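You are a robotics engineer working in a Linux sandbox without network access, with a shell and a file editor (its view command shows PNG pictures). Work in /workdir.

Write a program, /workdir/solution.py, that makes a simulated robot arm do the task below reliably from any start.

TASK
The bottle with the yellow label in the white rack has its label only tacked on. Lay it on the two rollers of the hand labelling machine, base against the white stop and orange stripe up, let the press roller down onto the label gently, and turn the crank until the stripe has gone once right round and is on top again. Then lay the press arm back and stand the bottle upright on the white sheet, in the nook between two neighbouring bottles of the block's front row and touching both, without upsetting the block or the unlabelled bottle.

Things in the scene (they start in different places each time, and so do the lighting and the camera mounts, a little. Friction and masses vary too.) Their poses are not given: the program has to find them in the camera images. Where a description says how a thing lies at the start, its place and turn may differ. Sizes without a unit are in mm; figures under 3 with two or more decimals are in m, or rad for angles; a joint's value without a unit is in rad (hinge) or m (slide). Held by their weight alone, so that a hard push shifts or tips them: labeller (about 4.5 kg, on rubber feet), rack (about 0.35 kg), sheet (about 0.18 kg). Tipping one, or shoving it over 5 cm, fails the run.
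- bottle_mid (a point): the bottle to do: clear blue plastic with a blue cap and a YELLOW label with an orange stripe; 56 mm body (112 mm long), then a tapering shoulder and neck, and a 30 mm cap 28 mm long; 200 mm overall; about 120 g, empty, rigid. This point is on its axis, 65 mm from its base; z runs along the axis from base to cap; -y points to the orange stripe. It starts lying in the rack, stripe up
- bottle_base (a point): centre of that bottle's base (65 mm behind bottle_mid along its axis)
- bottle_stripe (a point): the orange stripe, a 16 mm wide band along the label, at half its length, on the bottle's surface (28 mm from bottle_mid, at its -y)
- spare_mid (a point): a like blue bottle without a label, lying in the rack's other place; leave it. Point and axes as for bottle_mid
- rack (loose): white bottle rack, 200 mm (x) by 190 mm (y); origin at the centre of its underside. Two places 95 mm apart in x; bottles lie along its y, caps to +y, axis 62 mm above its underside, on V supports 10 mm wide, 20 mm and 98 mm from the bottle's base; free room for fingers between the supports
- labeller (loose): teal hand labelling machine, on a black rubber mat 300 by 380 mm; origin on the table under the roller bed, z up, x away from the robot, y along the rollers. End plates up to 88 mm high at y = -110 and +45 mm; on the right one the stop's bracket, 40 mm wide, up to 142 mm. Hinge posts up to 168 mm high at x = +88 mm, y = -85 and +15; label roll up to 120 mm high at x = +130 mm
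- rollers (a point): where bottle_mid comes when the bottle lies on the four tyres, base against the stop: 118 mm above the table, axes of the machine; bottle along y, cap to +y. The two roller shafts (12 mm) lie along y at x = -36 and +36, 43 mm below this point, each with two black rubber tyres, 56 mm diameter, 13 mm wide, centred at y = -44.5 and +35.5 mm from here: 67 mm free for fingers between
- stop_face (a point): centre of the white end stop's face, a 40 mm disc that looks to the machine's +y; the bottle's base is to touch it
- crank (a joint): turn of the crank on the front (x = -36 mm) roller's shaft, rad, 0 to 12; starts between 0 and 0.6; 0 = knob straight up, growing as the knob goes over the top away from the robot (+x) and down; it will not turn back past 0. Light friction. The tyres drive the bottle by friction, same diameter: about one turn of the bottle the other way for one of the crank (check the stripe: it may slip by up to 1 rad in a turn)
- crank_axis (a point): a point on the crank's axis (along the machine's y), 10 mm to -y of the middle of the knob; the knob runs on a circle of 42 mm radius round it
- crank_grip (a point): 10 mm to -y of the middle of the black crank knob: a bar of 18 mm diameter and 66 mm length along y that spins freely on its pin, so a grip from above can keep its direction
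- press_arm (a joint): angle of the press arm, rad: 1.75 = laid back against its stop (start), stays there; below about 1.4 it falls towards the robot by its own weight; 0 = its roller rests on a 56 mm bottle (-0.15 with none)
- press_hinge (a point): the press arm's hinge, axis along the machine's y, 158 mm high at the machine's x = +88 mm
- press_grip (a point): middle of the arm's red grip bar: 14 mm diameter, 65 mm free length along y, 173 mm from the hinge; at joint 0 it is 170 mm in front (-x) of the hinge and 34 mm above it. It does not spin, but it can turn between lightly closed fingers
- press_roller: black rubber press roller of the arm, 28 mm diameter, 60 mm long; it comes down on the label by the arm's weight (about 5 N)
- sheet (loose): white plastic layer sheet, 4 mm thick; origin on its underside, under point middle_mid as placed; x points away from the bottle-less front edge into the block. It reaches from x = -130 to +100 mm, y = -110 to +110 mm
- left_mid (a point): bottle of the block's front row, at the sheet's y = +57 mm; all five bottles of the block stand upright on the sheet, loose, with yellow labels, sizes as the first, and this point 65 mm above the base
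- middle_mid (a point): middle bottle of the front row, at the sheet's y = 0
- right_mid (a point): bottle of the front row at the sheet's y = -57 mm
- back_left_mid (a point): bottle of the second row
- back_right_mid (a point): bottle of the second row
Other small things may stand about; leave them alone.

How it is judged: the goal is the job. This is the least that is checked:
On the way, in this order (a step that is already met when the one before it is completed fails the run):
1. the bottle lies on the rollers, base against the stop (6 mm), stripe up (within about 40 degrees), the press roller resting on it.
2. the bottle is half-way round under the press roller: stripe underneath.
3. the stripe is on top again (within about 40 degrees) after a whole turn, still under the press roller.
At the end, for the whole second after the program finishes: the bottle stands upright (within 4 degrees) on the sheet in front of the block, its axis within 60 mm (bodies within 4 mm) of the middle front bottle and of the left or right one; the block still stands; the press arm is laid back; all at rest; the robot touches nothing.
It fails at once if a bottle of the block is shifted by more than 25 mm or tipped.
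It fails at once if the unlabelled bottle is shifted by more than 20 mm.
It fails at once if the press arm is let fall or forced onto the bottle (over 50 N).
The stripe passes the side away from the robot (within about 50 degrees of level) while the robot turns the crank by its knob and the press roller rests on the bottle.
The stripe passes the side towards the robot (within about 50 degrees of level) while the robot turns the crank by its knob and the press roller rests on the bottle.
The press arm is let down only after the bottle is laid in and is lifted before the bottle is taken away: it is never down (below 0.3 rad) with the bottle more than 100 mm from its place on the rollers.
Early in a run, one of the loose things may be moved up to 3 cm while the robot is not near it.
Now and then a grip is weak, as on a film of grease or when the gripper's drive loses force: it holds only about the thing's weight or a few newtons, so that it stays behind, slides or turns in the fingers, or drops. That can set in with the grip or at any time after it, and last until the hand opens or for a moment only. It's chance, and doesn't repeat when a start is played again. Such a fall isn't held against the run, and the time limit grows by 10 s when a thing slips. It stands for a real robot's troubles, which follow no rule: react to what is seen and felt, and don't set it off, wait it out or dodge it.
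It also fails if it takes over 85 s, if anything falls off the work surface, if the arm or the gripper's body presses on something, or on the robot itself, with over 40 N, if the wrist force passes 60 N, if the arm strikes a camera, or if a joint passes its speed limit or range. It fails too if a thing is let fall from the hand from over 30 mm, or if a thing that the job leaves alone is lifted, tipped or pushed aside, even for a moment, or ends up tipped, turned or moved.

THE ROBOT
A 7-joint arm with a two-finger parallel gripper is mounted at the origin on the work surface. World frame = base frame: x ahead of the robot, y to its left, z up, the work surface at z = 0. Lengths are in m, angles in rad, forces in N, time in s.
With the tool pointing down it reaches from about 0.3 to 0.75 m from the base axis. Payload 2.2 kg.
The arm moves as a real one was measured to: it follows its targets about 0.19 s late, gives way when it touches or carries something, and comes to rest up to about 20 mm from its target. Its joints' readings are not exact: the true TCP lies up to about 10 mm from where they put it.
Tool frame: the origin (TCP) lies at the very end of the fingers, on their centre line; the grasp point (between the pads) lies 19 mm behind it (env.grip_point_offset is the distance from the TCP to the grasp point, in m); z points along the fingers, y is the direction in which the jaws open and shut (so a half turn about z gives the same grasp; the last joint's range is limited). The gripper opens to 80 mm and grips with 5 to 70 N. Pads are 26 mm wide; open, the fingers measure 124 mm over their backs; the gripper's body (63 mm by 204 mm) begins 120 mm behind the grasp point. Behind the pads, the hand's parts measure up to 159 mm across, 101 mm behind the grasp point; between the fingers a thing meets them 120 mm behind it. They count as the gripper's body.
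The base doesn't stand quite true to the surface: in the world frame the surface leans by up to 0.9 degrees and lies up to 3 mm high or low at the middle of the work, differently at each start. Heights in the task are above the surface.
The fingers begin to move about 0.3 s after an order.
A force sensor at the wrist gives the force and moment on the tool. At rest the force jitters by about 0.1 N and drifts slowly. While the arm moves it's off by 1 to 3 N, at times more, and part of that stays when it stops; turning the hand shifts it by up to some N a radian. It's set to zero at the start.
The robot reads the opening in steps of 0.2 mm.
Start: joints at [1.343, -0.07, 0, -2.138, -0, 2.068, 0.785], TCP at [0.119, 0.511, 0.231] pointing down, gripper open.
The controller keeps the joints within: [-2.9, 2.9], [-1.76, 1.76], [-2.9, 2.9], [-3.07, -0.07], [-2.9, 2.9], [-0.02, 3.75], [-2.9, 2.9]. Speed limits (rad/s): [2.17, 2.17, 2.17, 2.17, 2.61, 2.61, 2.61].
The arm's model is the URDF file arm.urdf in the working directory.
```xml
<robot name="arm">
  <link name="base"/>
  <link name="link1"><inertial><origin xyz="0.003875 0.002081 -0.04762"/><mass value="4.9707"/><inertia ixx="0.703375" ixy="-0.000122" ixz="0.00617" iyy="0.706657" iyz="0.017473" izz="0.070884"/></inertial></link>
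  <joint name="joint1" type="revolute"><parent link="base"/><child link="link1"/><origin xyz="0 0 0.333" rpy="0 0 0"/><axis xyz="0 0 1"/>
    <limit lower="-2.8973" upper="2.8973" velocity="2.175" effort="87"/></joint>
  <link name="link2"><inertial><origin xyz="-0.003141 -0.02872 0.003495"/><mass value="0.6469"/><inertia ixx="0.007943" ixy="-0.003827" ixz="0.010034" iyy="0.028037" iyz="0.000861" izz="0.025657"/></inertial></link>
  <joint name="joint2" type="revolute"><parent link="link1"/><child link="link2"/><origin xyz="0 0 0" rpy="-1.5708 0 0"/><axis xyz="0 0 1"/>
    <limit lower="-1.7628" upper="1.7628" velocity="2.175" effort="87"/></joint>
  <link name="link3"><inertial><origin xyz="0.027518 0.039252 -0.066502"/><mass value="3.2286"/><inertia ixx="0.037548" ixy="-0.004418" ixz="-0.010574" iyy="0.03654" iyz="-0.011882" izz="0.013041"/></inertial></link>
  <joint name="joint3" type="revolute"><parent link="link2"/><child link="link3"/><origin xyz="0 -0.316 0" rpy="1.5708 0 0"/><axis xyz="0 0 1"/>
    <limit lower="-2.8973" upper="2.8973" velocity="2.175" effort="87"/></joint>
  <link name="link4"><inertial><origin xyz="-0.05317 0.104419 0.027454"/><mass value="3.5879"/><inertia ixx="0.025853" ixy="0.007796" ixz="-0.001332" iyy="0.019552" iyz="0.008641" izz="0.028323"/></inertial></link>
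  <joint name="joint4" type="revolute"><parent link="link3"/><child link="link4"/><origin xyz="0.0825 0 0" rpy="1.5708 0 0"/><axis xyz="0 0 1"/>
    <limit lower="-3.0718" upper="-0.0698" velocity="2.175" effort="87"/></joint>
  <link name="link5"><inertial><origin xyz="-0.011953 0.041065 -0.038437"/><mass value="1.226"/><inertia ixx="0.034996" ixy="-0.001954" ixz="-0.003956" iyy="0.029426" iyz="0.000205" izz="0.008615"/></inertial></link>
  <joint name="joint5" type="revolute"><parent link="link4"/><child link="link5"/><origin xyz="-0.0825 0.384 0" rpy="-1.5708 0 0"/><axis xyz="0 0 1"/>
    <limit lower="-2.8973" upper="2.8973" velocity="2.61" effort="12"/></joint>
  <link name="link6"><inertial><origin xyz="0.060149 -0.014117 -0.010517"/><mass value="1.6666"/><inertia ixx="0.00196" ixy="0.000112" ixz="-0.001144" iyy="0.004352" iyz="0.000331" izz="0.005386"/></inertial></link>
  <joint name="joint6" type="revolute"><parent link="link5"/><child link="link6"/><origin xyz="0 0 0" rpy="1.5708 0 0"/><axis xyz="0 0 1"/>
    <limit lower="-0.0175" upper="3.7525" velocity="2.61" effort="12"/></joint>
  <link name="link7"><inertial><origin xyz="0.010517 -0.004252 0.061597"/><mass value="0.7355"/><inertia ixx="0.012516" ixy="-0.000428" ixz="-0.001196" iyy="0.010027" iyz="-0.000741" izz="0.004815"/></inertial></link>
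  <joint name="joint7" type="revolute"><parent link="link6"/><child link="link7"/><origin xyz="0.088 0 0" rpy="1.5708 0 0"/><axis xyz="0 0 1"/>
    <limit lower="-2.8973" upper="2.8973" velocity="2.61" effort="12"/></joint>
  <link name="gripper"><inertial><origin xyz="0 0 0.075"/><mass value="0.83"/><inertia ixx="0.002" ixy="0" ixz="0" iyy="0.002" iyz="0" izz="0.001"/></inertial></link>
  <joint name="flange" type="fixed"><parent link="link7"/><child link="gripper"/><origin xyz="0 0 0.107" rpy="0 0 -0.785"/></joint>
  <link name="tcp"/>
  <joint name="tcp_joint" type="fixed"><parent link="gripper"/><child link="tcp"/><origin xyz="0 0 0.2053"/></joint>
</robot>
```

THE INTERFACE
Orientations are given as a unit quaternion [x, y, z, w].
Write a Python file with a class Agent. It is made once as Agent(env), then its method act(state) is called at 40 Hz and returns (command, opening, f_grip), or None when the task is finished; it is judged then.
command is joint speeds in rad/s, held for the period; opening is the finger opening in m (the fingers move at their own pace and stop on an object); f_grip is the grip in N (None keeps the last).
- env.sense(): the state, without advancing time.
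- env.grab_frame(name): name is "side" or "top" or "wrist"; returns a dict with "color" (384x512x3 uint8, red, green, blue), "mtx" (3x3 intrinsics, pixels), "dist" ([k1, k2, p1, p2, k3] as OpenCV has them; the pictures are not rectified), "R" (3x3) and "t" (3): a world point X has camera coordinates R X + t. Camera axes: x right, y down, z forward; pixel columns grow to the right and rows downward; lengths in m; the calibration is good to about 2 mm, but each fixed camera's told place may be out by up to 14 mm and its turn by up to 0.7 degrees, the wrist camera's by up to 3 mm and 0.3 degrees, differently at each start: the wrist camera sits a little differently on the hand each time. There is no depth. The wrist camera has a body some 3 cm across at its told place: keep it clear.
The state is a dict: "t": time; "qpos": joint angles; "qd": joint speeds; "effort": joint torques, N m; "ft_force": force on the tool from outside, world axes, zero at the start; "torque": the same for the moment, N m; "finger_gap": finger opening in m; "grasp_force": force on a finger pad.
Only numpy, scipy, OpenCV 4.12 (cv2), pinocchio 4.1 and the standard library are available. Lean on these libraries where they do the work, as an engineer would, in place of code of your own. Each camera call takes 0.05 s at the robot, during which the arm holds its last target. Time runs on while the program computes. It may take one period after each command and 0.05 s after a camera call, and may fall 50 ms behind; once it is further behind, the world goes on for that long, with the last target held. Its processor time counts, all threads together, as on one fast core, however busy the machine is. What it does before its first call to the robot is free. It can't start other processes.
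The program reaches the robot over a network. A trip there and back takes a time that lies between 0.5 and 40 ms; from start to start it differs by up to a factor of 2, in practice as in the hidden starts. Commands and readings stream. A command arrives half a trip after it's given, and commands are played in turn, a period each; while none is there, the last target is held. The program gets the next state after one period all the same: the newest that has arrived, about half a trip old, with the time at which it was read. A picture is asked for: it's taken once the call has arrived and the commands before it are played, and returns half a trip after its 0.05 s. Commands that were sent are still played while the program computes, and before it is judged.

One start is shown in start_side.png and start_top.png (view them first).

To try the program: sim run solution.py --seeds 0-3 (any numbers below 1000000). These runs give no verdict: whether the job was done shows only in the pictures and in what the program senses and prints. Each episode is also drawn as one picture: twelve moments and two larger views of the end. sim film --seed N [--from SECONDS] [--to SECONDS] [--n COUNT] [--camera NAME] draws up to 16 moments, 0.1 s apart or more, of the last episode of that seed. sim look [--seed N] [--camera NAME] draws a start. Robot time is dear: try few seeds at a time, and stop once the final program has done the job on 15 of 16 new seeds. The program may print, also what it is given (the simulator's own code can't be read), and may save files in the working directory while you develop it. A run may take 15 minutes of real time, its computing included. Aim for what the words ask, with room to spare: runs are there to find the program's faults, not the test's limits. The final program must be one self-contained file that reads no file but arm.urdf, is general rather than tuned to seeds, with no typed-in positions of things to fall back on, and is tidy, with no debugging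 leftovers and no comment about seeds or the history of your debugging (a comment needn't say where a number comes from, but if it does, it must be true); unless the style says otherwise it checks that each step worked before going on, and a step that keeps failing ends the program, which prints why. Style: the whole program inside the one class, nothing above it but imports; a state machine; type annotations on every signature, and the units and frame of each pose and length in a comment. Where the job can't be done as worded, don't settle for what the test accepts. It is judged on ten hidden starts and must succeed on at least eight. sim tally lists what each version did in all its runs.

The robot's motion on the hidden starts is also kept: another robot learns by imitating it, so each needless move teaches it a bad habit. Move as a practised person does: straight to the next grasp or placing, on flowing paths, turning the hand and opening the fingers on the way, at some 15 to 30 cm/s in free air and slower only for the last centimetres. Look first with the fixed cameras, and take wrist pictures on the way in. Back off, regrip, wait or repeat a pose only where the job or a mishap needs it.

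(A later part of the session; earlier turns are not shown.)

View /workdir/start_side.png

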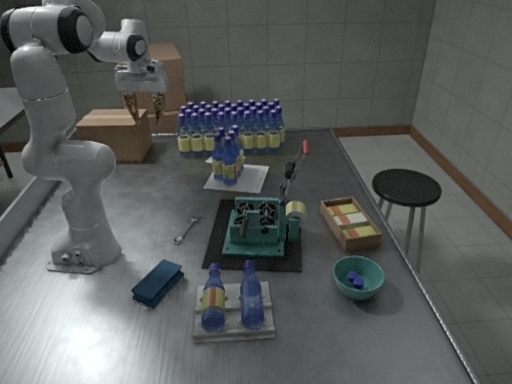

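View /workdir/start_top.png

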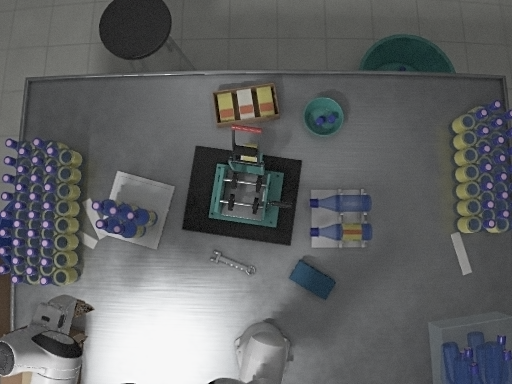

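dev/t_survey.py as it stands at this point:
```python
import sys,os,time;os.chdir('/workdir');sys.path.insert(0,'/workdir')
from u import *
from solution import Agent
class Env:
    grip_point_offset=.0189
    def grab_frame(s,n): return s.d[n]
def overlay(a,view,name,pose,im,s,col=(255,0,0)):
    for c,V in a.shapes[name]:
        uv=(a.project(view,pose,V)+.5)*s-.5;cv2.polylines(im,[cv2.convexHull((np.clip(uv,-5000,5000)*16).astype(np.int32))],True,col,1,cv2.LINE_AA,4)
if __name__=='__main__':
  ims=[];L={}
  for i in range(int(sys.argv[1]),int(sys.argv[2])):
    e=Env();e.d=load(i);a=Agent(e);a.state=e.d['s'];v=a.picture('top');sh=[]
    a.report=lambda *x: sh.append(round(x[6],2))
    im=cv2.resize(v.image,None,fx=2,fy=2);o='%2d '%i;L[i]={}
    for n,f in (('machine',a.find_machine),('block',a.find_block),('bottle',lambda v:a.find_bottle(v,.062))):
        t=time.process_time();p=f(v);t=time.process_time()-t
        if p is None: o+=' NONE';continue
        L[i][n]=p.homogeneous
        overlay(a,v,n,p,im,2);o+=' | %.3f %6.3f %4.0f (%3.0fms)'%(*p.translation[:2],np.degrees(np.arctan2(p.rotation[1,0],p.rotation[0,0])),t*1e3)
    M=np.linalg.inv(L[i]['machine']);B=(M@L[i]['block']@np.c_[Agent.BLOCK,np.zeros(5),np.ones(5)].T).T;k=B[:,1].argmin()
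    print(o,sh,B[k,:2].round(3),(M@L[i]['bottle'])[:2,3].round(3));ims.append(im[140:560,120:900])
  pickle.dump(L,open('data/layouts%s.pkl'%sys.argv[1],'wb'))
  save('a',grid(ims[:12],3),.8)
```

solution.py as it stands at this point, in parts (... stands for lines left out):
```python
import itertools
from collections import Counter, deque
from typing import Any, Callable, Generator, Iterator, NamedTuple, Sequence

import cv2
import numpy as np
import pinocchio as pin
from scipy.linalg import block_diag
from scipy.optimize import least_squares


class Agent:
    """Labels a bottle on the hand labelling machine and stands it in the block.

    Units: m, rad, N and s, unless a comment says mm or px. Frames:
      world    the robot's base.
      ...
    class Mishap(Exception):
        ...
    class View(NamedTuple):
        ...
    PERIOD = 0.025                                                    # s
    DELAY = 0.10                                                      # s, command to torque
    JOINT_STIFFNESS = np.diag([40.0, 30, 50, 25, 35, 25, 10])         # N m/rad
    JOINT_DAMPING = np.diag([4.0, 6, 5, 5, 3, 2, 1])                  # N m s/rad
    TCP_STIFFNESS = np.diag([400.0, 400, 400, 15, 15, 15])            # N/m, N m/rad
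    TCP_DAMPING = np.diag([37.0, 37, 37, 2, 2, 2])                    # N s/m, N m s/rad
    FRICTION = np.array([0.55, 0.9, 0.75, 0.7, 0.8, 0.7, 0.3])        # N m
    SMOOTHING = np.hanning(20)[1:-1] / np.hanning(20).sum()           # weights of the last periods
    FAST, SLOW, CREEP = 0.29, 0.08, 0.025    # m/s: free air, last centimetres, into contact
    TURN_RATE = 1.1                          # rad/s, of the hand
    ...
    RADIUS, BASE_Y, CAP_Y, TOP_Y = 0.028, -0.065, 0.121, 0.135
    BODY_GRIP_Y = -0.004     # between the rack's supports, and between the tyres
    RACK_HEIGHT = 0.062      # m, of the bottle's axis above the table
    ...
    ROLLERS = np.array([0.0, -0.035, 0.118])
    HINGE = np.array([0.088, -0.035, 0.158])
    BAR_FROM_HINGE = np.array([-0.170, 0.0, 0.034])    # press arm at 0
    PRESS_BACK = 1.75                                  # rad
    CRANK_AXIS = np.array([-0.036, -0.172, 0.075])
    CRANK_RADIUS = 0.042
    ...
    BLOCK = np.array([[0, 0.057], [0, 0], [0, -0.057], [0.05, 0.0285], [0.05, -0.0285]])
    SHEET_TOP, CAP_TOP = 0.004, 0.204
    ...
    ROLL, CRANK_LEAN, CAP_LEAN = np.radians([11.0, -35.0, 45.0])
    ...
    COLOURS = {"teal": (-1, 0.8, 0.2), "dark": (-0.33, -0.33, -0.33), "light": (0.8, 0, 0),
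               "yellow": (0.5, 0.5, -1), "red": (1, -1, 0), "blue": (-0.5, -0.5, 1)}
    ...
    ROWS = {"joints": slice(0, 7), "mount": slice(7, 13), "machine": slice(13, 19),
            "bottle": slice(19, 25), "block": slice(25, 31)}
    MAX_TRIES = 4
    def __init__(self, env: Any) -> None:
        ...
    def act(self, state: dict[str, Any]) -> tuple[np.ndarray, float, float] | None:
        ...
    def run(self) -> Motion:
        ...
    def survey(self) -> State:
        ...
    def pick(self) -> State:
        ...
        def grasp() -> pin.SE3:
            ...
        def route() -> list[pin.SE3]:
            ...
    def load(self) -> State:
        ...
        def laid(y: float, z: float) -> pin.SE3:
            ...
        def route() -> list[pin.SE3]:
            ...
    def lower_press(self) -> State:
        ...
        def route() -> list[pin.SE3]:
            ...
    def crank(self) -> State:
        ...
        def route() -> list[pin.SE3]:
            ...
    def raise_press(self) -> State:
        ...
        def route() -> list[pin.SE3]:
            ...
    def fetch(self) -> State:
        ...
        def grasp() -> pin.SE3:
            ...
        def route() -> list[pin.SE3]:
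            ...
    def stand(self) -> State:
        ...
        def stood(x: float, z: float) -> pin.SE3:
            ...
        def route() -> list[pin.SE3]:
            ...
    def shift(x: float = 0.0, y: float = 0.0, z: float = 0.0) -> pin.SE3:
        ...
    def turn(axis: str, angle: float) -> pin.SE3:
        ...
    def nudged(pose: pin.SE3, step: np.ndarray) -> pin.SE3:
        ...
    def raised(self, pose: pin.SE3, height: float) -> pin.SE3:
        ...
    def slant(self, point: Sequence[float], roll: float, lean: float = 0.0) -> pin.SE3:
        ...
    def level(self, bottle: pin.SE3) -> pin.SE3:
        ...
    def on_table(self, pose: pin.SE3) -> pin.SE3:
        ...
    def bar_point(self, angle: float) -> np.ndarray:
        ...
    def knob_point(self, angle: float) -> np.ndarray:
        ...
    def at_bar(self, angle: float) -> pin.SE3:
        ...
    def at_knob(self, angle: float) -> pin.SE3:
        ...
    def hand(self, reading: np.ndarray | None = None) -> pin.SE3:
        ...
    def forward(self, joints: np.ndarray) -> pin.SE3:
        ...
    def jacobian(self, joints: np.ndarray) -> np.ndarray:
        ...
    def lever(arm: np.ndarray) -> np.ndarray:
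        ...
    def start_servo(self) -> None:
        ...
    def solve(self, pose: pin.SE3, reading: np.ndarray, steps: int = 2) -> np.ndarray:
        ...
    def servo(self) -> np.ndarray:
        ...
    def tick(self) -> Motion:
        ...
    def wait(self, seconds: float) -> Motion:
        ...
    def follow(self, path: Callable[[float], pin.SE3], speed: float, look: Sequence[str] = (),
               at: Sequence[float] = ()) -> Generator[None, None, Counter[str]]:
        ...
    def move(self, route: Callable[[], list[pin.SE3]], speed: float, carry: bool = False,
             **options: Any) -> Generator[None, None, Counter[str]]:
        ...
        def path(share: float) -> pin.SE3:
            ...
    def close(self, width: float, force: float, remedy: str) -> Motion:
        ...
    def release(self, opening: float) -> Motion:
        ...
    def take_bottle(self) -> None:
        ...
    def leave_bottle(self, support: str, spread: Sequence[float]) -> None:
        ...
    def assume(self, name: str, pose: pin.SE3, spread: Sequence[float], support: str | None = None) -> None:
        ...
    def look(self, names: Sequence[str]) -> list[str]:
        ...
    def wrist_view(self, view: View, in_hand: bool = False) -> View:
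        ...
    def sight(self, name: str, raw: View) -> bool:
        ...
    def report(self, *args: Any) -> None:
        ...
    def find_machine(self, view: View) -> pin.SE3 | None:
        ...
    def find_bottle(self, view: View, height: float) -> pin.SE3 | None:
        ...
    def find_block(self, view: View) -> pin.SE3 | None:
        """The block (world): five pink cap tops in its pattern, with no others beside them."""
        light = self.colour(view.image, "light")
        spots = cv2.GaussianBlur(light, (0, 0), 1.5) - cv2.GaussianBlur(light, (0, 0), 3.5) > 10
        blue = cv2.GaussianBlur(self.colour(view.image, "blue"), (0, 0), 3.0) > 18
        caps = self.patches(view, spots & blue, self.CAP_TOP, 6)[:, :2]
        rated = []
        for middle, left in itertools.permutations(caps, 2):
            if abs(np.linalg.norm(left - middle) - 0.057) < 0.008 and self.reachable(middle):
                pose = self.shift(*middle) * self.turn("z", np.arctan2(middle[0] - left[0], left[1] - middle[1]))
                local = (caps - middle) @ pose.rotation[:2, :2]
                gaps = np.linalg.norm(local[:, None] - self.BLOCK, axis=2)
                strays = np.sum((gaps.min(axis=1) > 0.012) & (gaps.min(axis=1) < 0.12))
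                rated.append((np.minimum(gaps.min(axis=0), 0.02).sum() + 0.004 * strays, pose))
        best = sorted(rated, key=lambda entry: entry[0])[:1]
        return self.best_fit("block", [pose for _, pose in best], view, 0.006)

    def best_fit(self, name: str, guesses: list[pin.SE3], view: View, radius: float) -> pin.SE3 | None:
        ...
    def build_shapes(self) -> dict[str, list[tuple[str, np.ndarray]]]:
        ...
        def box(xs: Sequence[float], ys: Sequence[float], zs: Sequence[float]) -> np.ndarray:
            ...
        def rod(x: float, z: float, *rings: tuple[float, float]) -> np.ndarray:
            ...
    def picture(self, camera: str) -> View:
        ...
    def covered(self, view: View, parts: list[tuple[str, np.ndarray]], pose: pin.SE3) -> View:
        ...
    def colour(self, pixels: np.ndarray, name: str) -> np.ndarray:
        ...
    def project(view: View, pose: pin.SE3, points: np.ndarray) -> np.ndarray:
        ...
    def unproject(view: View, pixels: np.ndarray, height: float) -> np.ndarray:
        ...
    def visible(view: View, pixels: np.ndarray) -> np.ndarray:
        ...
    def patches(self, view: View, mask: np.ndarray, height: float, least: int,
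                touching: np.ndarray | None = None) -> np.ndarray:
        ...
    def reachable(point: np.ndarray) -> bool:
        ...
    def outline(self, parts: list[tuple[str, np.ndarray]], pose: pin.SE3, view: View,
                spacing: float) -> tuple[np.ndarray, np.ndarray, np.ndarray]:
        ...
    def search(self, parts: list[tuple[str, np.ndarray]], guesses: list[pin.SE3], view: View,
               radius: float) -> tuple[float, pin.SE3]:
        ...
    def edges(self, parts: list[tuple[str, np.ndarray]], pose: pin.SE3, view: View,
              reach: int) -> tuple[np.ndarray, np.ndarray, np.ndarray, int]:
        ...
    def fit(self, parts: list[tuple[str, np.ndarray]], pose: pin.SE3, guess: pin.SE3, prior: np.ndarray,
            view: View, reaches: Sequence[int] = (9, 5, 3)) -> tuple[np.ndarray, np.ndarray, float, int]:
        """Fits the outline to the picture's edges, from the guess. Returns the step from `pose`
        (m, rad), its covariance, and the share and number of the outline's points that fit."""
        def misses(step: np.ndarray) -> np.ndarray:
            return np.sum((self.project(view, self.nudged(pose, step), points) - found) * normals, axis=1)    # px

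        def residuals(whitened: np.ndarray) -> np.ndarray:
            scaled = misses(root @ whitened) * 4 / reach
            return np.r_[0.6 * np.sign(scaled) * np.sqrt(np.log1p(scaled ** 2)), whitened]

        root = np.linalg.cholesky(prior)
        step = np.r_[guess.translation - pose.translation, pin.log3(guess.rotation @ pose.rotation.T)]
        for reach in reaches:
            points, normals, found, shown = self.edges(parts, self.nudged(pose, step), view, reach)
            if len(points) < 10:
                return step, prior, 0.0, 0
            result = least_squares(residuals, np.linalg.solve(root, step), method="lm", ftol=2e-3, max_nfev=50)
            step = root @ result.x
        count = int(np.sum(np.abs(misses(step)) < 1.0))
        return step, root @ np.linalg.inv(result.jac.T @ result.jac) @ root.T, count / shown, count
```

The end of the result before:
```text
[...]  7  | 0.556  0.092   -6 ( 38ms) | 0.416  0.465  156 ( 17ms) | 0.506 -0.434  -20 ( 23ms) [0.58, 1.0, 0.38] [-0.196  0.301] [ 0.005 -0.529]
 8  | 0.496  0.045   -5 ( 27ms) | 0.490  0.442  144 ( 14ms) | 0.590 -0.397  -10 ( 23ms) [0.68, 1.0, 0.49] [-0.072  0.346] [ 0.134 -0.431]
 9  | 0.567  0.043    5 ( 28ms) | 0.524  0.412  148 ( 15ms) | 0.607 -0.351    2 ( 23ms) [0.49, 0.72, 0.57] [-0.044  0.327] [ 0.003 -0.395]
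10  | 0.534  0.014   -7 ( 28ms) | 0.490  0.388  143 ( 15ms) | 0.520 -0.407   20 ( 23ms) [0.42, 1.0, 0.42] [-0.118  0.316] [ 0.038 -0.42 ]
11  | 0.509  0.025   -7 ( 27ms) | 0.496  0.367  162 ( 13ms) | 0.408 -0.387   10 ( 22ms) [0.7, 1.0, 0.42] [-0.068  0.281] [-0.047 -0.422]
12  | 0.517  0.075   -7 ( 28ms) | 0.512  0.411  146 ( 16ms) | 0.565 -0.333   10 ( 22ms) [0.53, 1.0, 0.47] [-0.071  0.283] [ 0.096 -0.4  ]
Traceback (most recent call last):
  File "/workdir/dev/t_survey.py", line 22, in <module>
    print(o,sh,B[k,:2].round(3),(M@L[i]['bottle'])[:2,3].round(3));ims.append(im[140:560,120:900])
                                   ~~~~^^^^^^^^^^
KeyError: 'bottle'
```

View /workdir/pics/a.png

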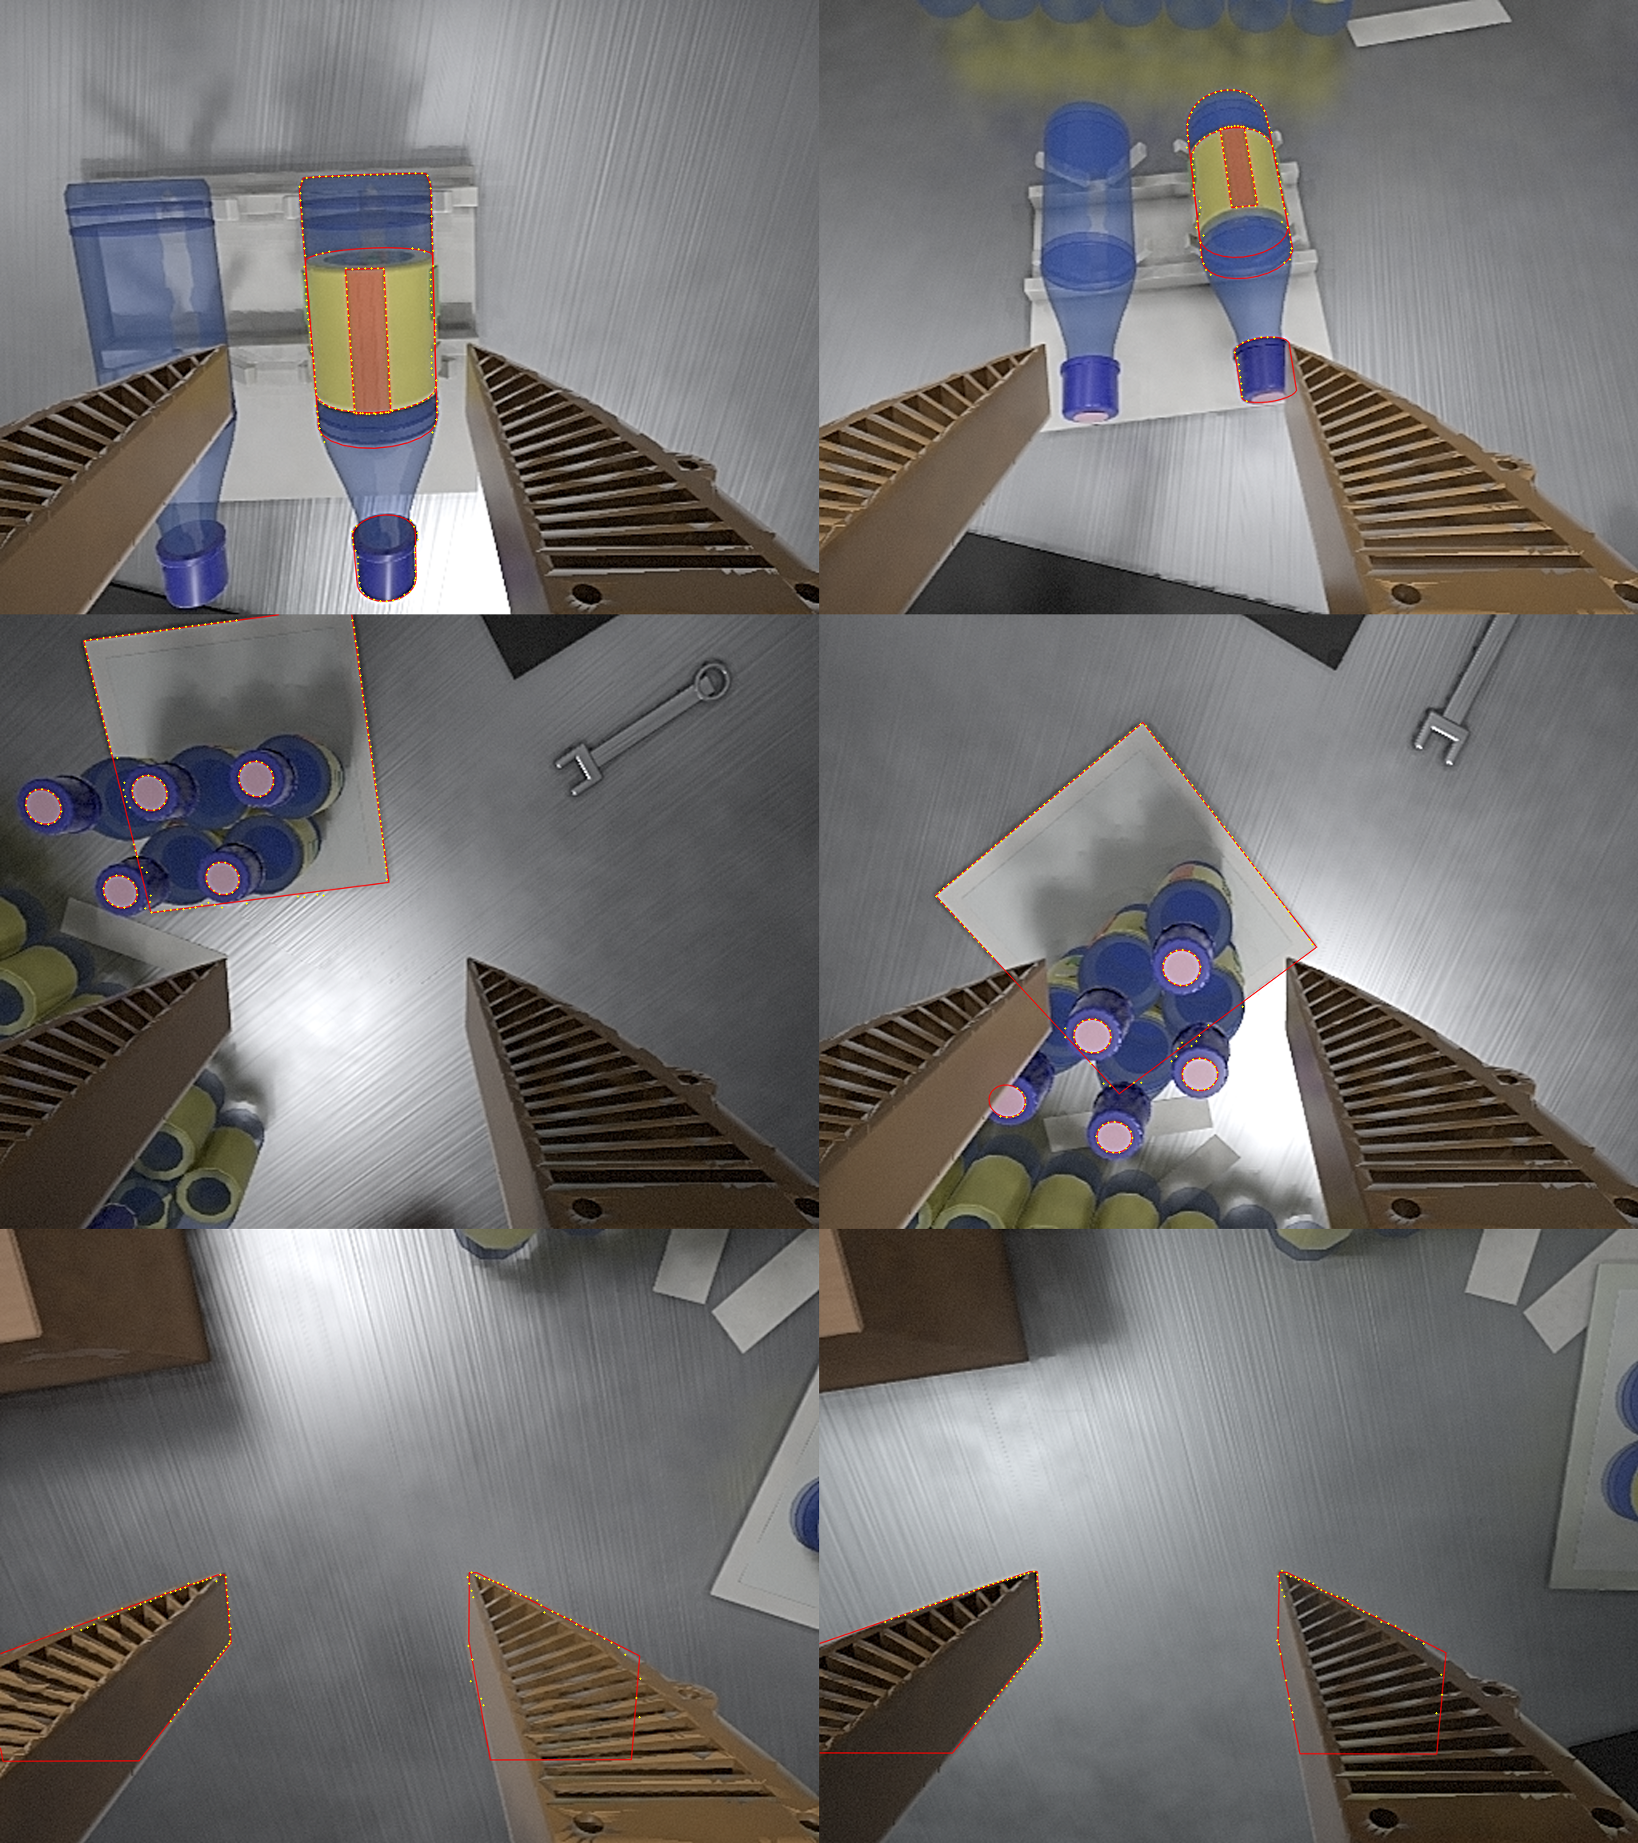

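```bash
cd /workdir; python3 - <<'E'
s=open('/workdir/solution.py').read()
a=s.index("        def residuals(whitened");
s=s[:a]+'''        step = np.r_[guess.translation - pose.translation, pin.log3(guess.rotation @ pose.rotation.T)]
        for reach in reaches:
            points, normals, found, shown = self.edges(parts, self.nudged(pose, step), view, reach)
            if len(points) < 10:
                return step, prior, 0.0, 0
            miss = misses(step)
            slope = np.column_stack([(misses(step + 1e-5 * axis) - miss) / 1e-5 for axis in np.eye(6)])
            wanted = slope @ step - miss
            for tolerance in np.geomspace(reach, reach / 5, 6):    # px: reweighted least squares
                weights = 0.5 / (1 + ((slope @ step - wanted) / tolerance) ** 2) ** 2
                posterior = np.linalg.inv(slope.T * weights @ slope + np.linalg.inv(prior))
                step = posterior @ (slope.T * weights) @ wanted
        count = int(np.sum(np.abs(misses(step)) < 1.0))
        return step, posterior, count / shown, count
'''
s=s.replace("from scipy.optimize import least_squares\n","")
s=s.replace("key=lambda entry: entry[0])[:1]","key=lambda entry: entry[0])[:4]")
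open('/workdir/solution.py','w').write(s)
s=open('dev/t_survey.py').read()
s=s.replace("    M=np.linalg","    ims.append(im[140:560,120:900])\n    if 'NONE' in o: print(o,sh);continue\n    M=np.linalg").replace(";ims.append(im[140:560,120:900])\n  pickle","\n  pickle")
open('dev/t_survey.py','w').write(s)
E
OMP_NUM_THREADS=1 python3 dev/t_survey.py 0 24; cd dev; python3 - <<'E'
from t_survey import *
ims=[]
for i in (2,3,9,13,17,23,16,8):
    e=Env();e.d=load(i);a=Agent(e);a.state=e.d['s'];v=a.picture('top')
    light = a.colour(v.image, "light");sp=cv2.GaussianBlur(light, (0, 0), 1.5) - cv2.GaussianBlur(light, (0, 0), 3.5);bl=cv2.GaussianBlur(a.colour(v.image, "blue"), (0, 0), 3.0)
    m=np.dstack([(sp>10)*255,np.clip(sp*6,0,255),(bl>18)*150]).astype(np.uint8)
    ims+=[v.image[170:270,70:190],m[170:270,70:190]]
save('b',grid(ims,4),3.5)
E
```

View /workdir/pics/b.png

```text
 0  | 0.515  0.011   -9 ( 30ms) | 0.473  0.431  148 ( 17ms) | 0.461 -0.445   10 ( 21ms) [0.76, 1.0, 0.56] [-0.129  0.356] [ 0.017 -0.459]
 1  | 0.488  0.109    3 ( 28ms) | 0.301  0.734  -90 ( 15ms) | 0.541 -0.310   -9 ( 22ms) [0.73, 1.0, 0.58] [-0.129  0.582] [ 0.03  -0.421]
 2  | 0.557  0.038   -7 ( 30ms) | 0.316  0.730 -151 ( 14ms) | 0.458 -0.444  -29 ( 22ms) [0.74, 0.96, 0.54] [-0.349  0.603] [-0.037 -0.49 ]
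 3  | 0.557  0.008    1 ( 38ms) | 0.526  0.364  158 ( 18ms) | 0.509 -0.377   -3 ( 21ms) [0.72, 1.0, 0.61] [-0.044  0.304] [-0.057 -0.384]
 4  | 0.535  0.082   -8 ( 28ms) | 0.309  0.720  149 ( 18ms) | 0.375 -0.279  -17 ( 22ms) [0.78, 1.0, 0.53] [-0.331  0.549] [-0.111 -0.38 ]
 5  | 0.522  0.047   -4 ( 28ms) | 0.536  0.393  157 ( 16ms) | 0.464 -0.334  -22 ( 22ms) [0.75, 1.0, 0.54] [-0.03   0.292] [-0.03  -0.385]
 6  | 0.485  0.088   -2 ( 29ms) | 0.274  0.665   90 ( 16ms) | 0.484 -0.300   13 ( 21ms) [0.67, 1.0, 0.6] [-0.287  0.568] [ 0.011 -0.387]
 7  | 0.555  0.094   -4 ( 39ms) | 0.416  0.465  157 ( 19ms) | 0.506 -0.438  -17 ( 22ms) [0.74, 1.0, 0.51] [-0.185  0.305] [-0.008 -0.534]
 8  | 0.497  0.046   -5 ( 30ms) | 0.491  0.442  144 ( 15ms) | 0.589 -0.396  -10 ( 23ms) [0.71, 1.0, 0.54] [-0.069  0.346] [ 0.13  -0.433]
 9  | 0.564  0.041    4 ( 31ms) | 0.525  0.415  148 ( 18ms) | 0.606 -0.350    1 ( 23ms) [0.75, 1.0, 0.57] [-0.043  0.331] [ 0.012 -0.393]
10  | 0.532  0.018   -6 ( 29ms) | 0.490  0.388  144 ( 17ms) | 0.520 -0.405   21 ( 22ms) [0.7, 1.0, 0.52] [-0.111  0.314] [ 0.034 -0.422]
11  | 0.509  0.025   -8 ( 29ms) | 0.497  0.367  162 ( 15ms) | 0.406 -0.385    8 ( 23ms) [0.7, 1.0, 0.54] [-0.07  0.28] [-0.046 -0.421]
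12  | 0.518  0.078   -6 ( 29ms) | 0.251  0.726   30 ( 18ms) | 0.563 -0.332    8 ( 22ms) [0.74, 1.0, 0.58] [-0.298  0.572] [ 0.086 -0.403]
13  | 0.563  0.072   -4 ( 28ms) | 0.264  0.738   30 ( 15ms) NONE [0.7, 1.0]
14  | 0.551 -0.051    7 ( 28ms) | 0.447  0.298  166 ( 18ms) | 0.501 -0.450   10 ( 24ms) [0.69, 1.0, 0.61] [-0.083  0.306] [-0.096 -0.39 ]
15  | 0.531  0.075   -8 ( 39ms) | 0.509  0.429  154 ( 18ms) NONE [0.64, 1.0]
16  | 0.546  0.052   -3 ( 28ms) | 0.491  0.422  150 ( 17ms) | 0.538 -0.455    0 ( 26ms) [0.69, 1.0, 0.6] [-0.097  0.316] [ 0.016 -0.507]
17  | 0.511  0.021   -2 ( 39ms) | 0.474  0.418  140 ( 15ms) | 0.547 -0.370    2 ( 23ms) [0.7, 1.0, 0.56] [-0.089  0.349] [ 0.053 -0.389]
18  | 0.508  0.104   -7 ( 40ms) | 0.254  0.719   30 ( 21ms) | 0.532 -0.335   -6 ( 28ms) [0.73, 1.0, 0.51] [-0.296  0.532] [ 0.08  -0.432]
19  | 0.538  0.081   -7 ( 41ms) | 0.422  0.442  158 ( 16ms) | 0.481 -0.319   -2 ( 25ms) [0.7, 1.0, 0.56] [-0.174  0.289] [-0.007 -0.404]
20  | 0.471 -0.003    1 ( 32ms) | 0.447  0.378  149 ( 14ms) NONE [0.69, 1.0]
21  | 0.551  0.052   -7 ( 39ms) | 0.559  0.389  165 ( 17ms) | 0.592 -0.351  -16 ( 26ms) [0.77, 1.0, 0.54] [-0.043  0.279] [ 0.091 -0.394]
22  | 0.500  0.026    2 ( 41ms) | 0.493  0.402  150 ( 18ms) | 0.435 -0.366    8 ( 24ms) [0.74, 1.0, 0.53] [-0.023  0.328] [-0.08  -0.388]
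23  | 0.497  0.106   -7 ( 40ms) | 0.460  0.466  156 ( 17ms) | 0.476 -0.280   -2 ( 24ms) [0.67, 1.0, 0.53] [-0.099  0.298] [ 0.028 -0.385]
Traceback (most recent call last):
  File "<stdin>", line 1, in <module>
  File "/workdir/dev/t_survey.py", line 2, in <module>
    from u import *
ModuleNotFoundError: No module named 'u'
```

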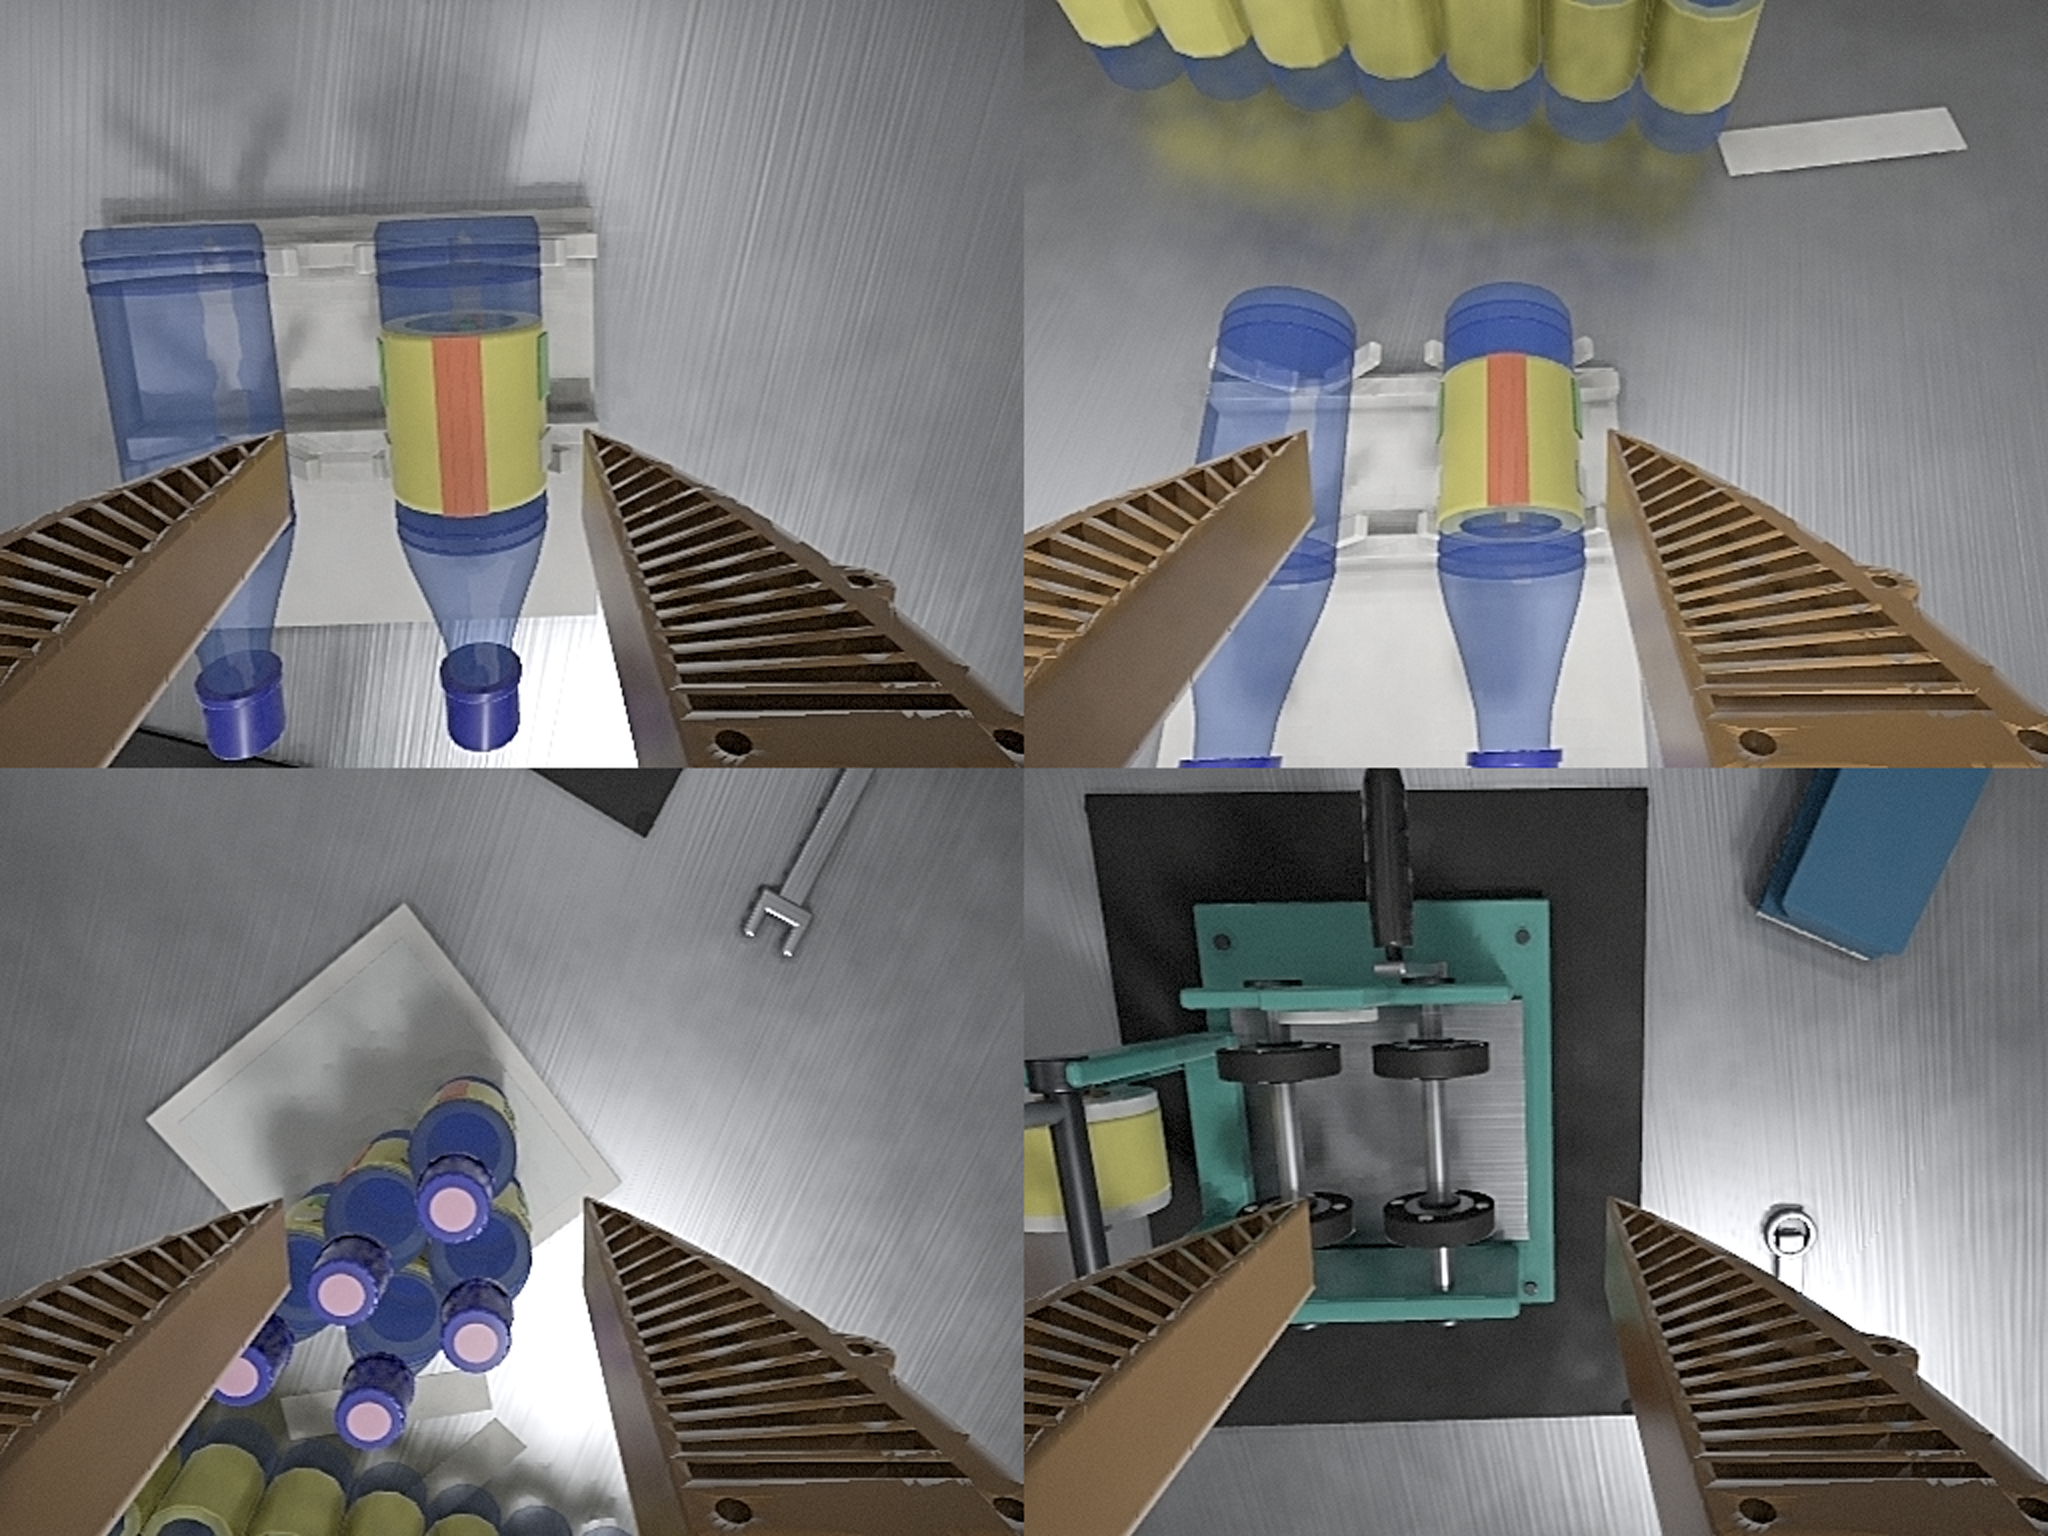

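```bash
cd /workdir/dev; export PYTHONPATH=/workdir/dev; python3 - <<'E'
from t_survey import *
ims=[]
for i in (2,3,9,13,15,20,17,23,16,8):
    e=Env();e.d=load(i);a=Agent(e);a.state=e.d['s'];v=a.picture('top')
    light = a.colour(v.image, "light");sp=cv2.GaussianBlur(light, (0, 0), 1.5) - cv2.GaussianBlur(light, (0, 0), 3.5);bl=cv2.GaussianBlur(a.colour(v.image, "blue"), (0, 0), 3.0)
    m=np.dstack([(sp>10)*255,np.clip(sp*6,0,255),(bl>18)*150]).astype(np.uint8)
    y=a.colour(v.image,'yellow');b=a.colour(v.image,'blue');m2=np.dstack([(y>25)*255,np.clip(y*4,0,255),np.clip(b*4,0,255)]).astype(np.uint8)
    ims+=[np.hstack([v.image[170:250,70:170],m[170:250,70:170],m2[170:250,310:410]])]
save('b',grid(ims,2),3)
E
```

```text
Traceback (most recent call last):
  File "<stdin>", line 1, in <module>
  File "/workdir/dev/t_survey.py", line 2, in <module>
    from u import *
  File "/workdir/dev/u.py", line 1, in <module>
    import pickle,cv2,numpy as np
ModuleNotFoundError: No module named 'cv2'
```

```bash
cd /workdir/dev; sed -i "1s#.*#import sys,os,time;os.chdir('/workdir');sys.path[:0]=['/workdir','/workdir/dev']#" t_survey.py; python3 - <<'E'
from t_survey import *
ims=[]
for i in (2,3,9,13,15,20,17,23,16,8):
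    e=Env();e.d=load(i);a=Agent(e);a.state=e.d['s'];v=a.picture('top')
    light = a.colour(v.image, "light");sp=cv2.GaussianBlur(light, (0, 0), 1.5) - cv2.GaussianBlur(light, (0, 0), 3.5);bl=cv2.GaussianBlur(a.colour(v.image, "blue"), (0, 0), 3.0)
    m=np.dstack([(sp>10)*255,np.clip(sp*6,0,255),(bl>18)*150]).astype(np.uint8)
    y=a.colour(v.image,'yellow');b=a.colour(v.image,'blue');m2=np.dstack([(y>25)*255,np.clip(y*4,0,255),np.clip(b*4,0,255)]).astype(np.uint8)
    ims+=[np.hstack([v.image[170:250,70:170],m[170:250,70:170],m2[170:250,310:410]])]
save('b',grid(ims,2),3);print('ok')
E
```

```text
ok
```

View /workdir/pics/b.png

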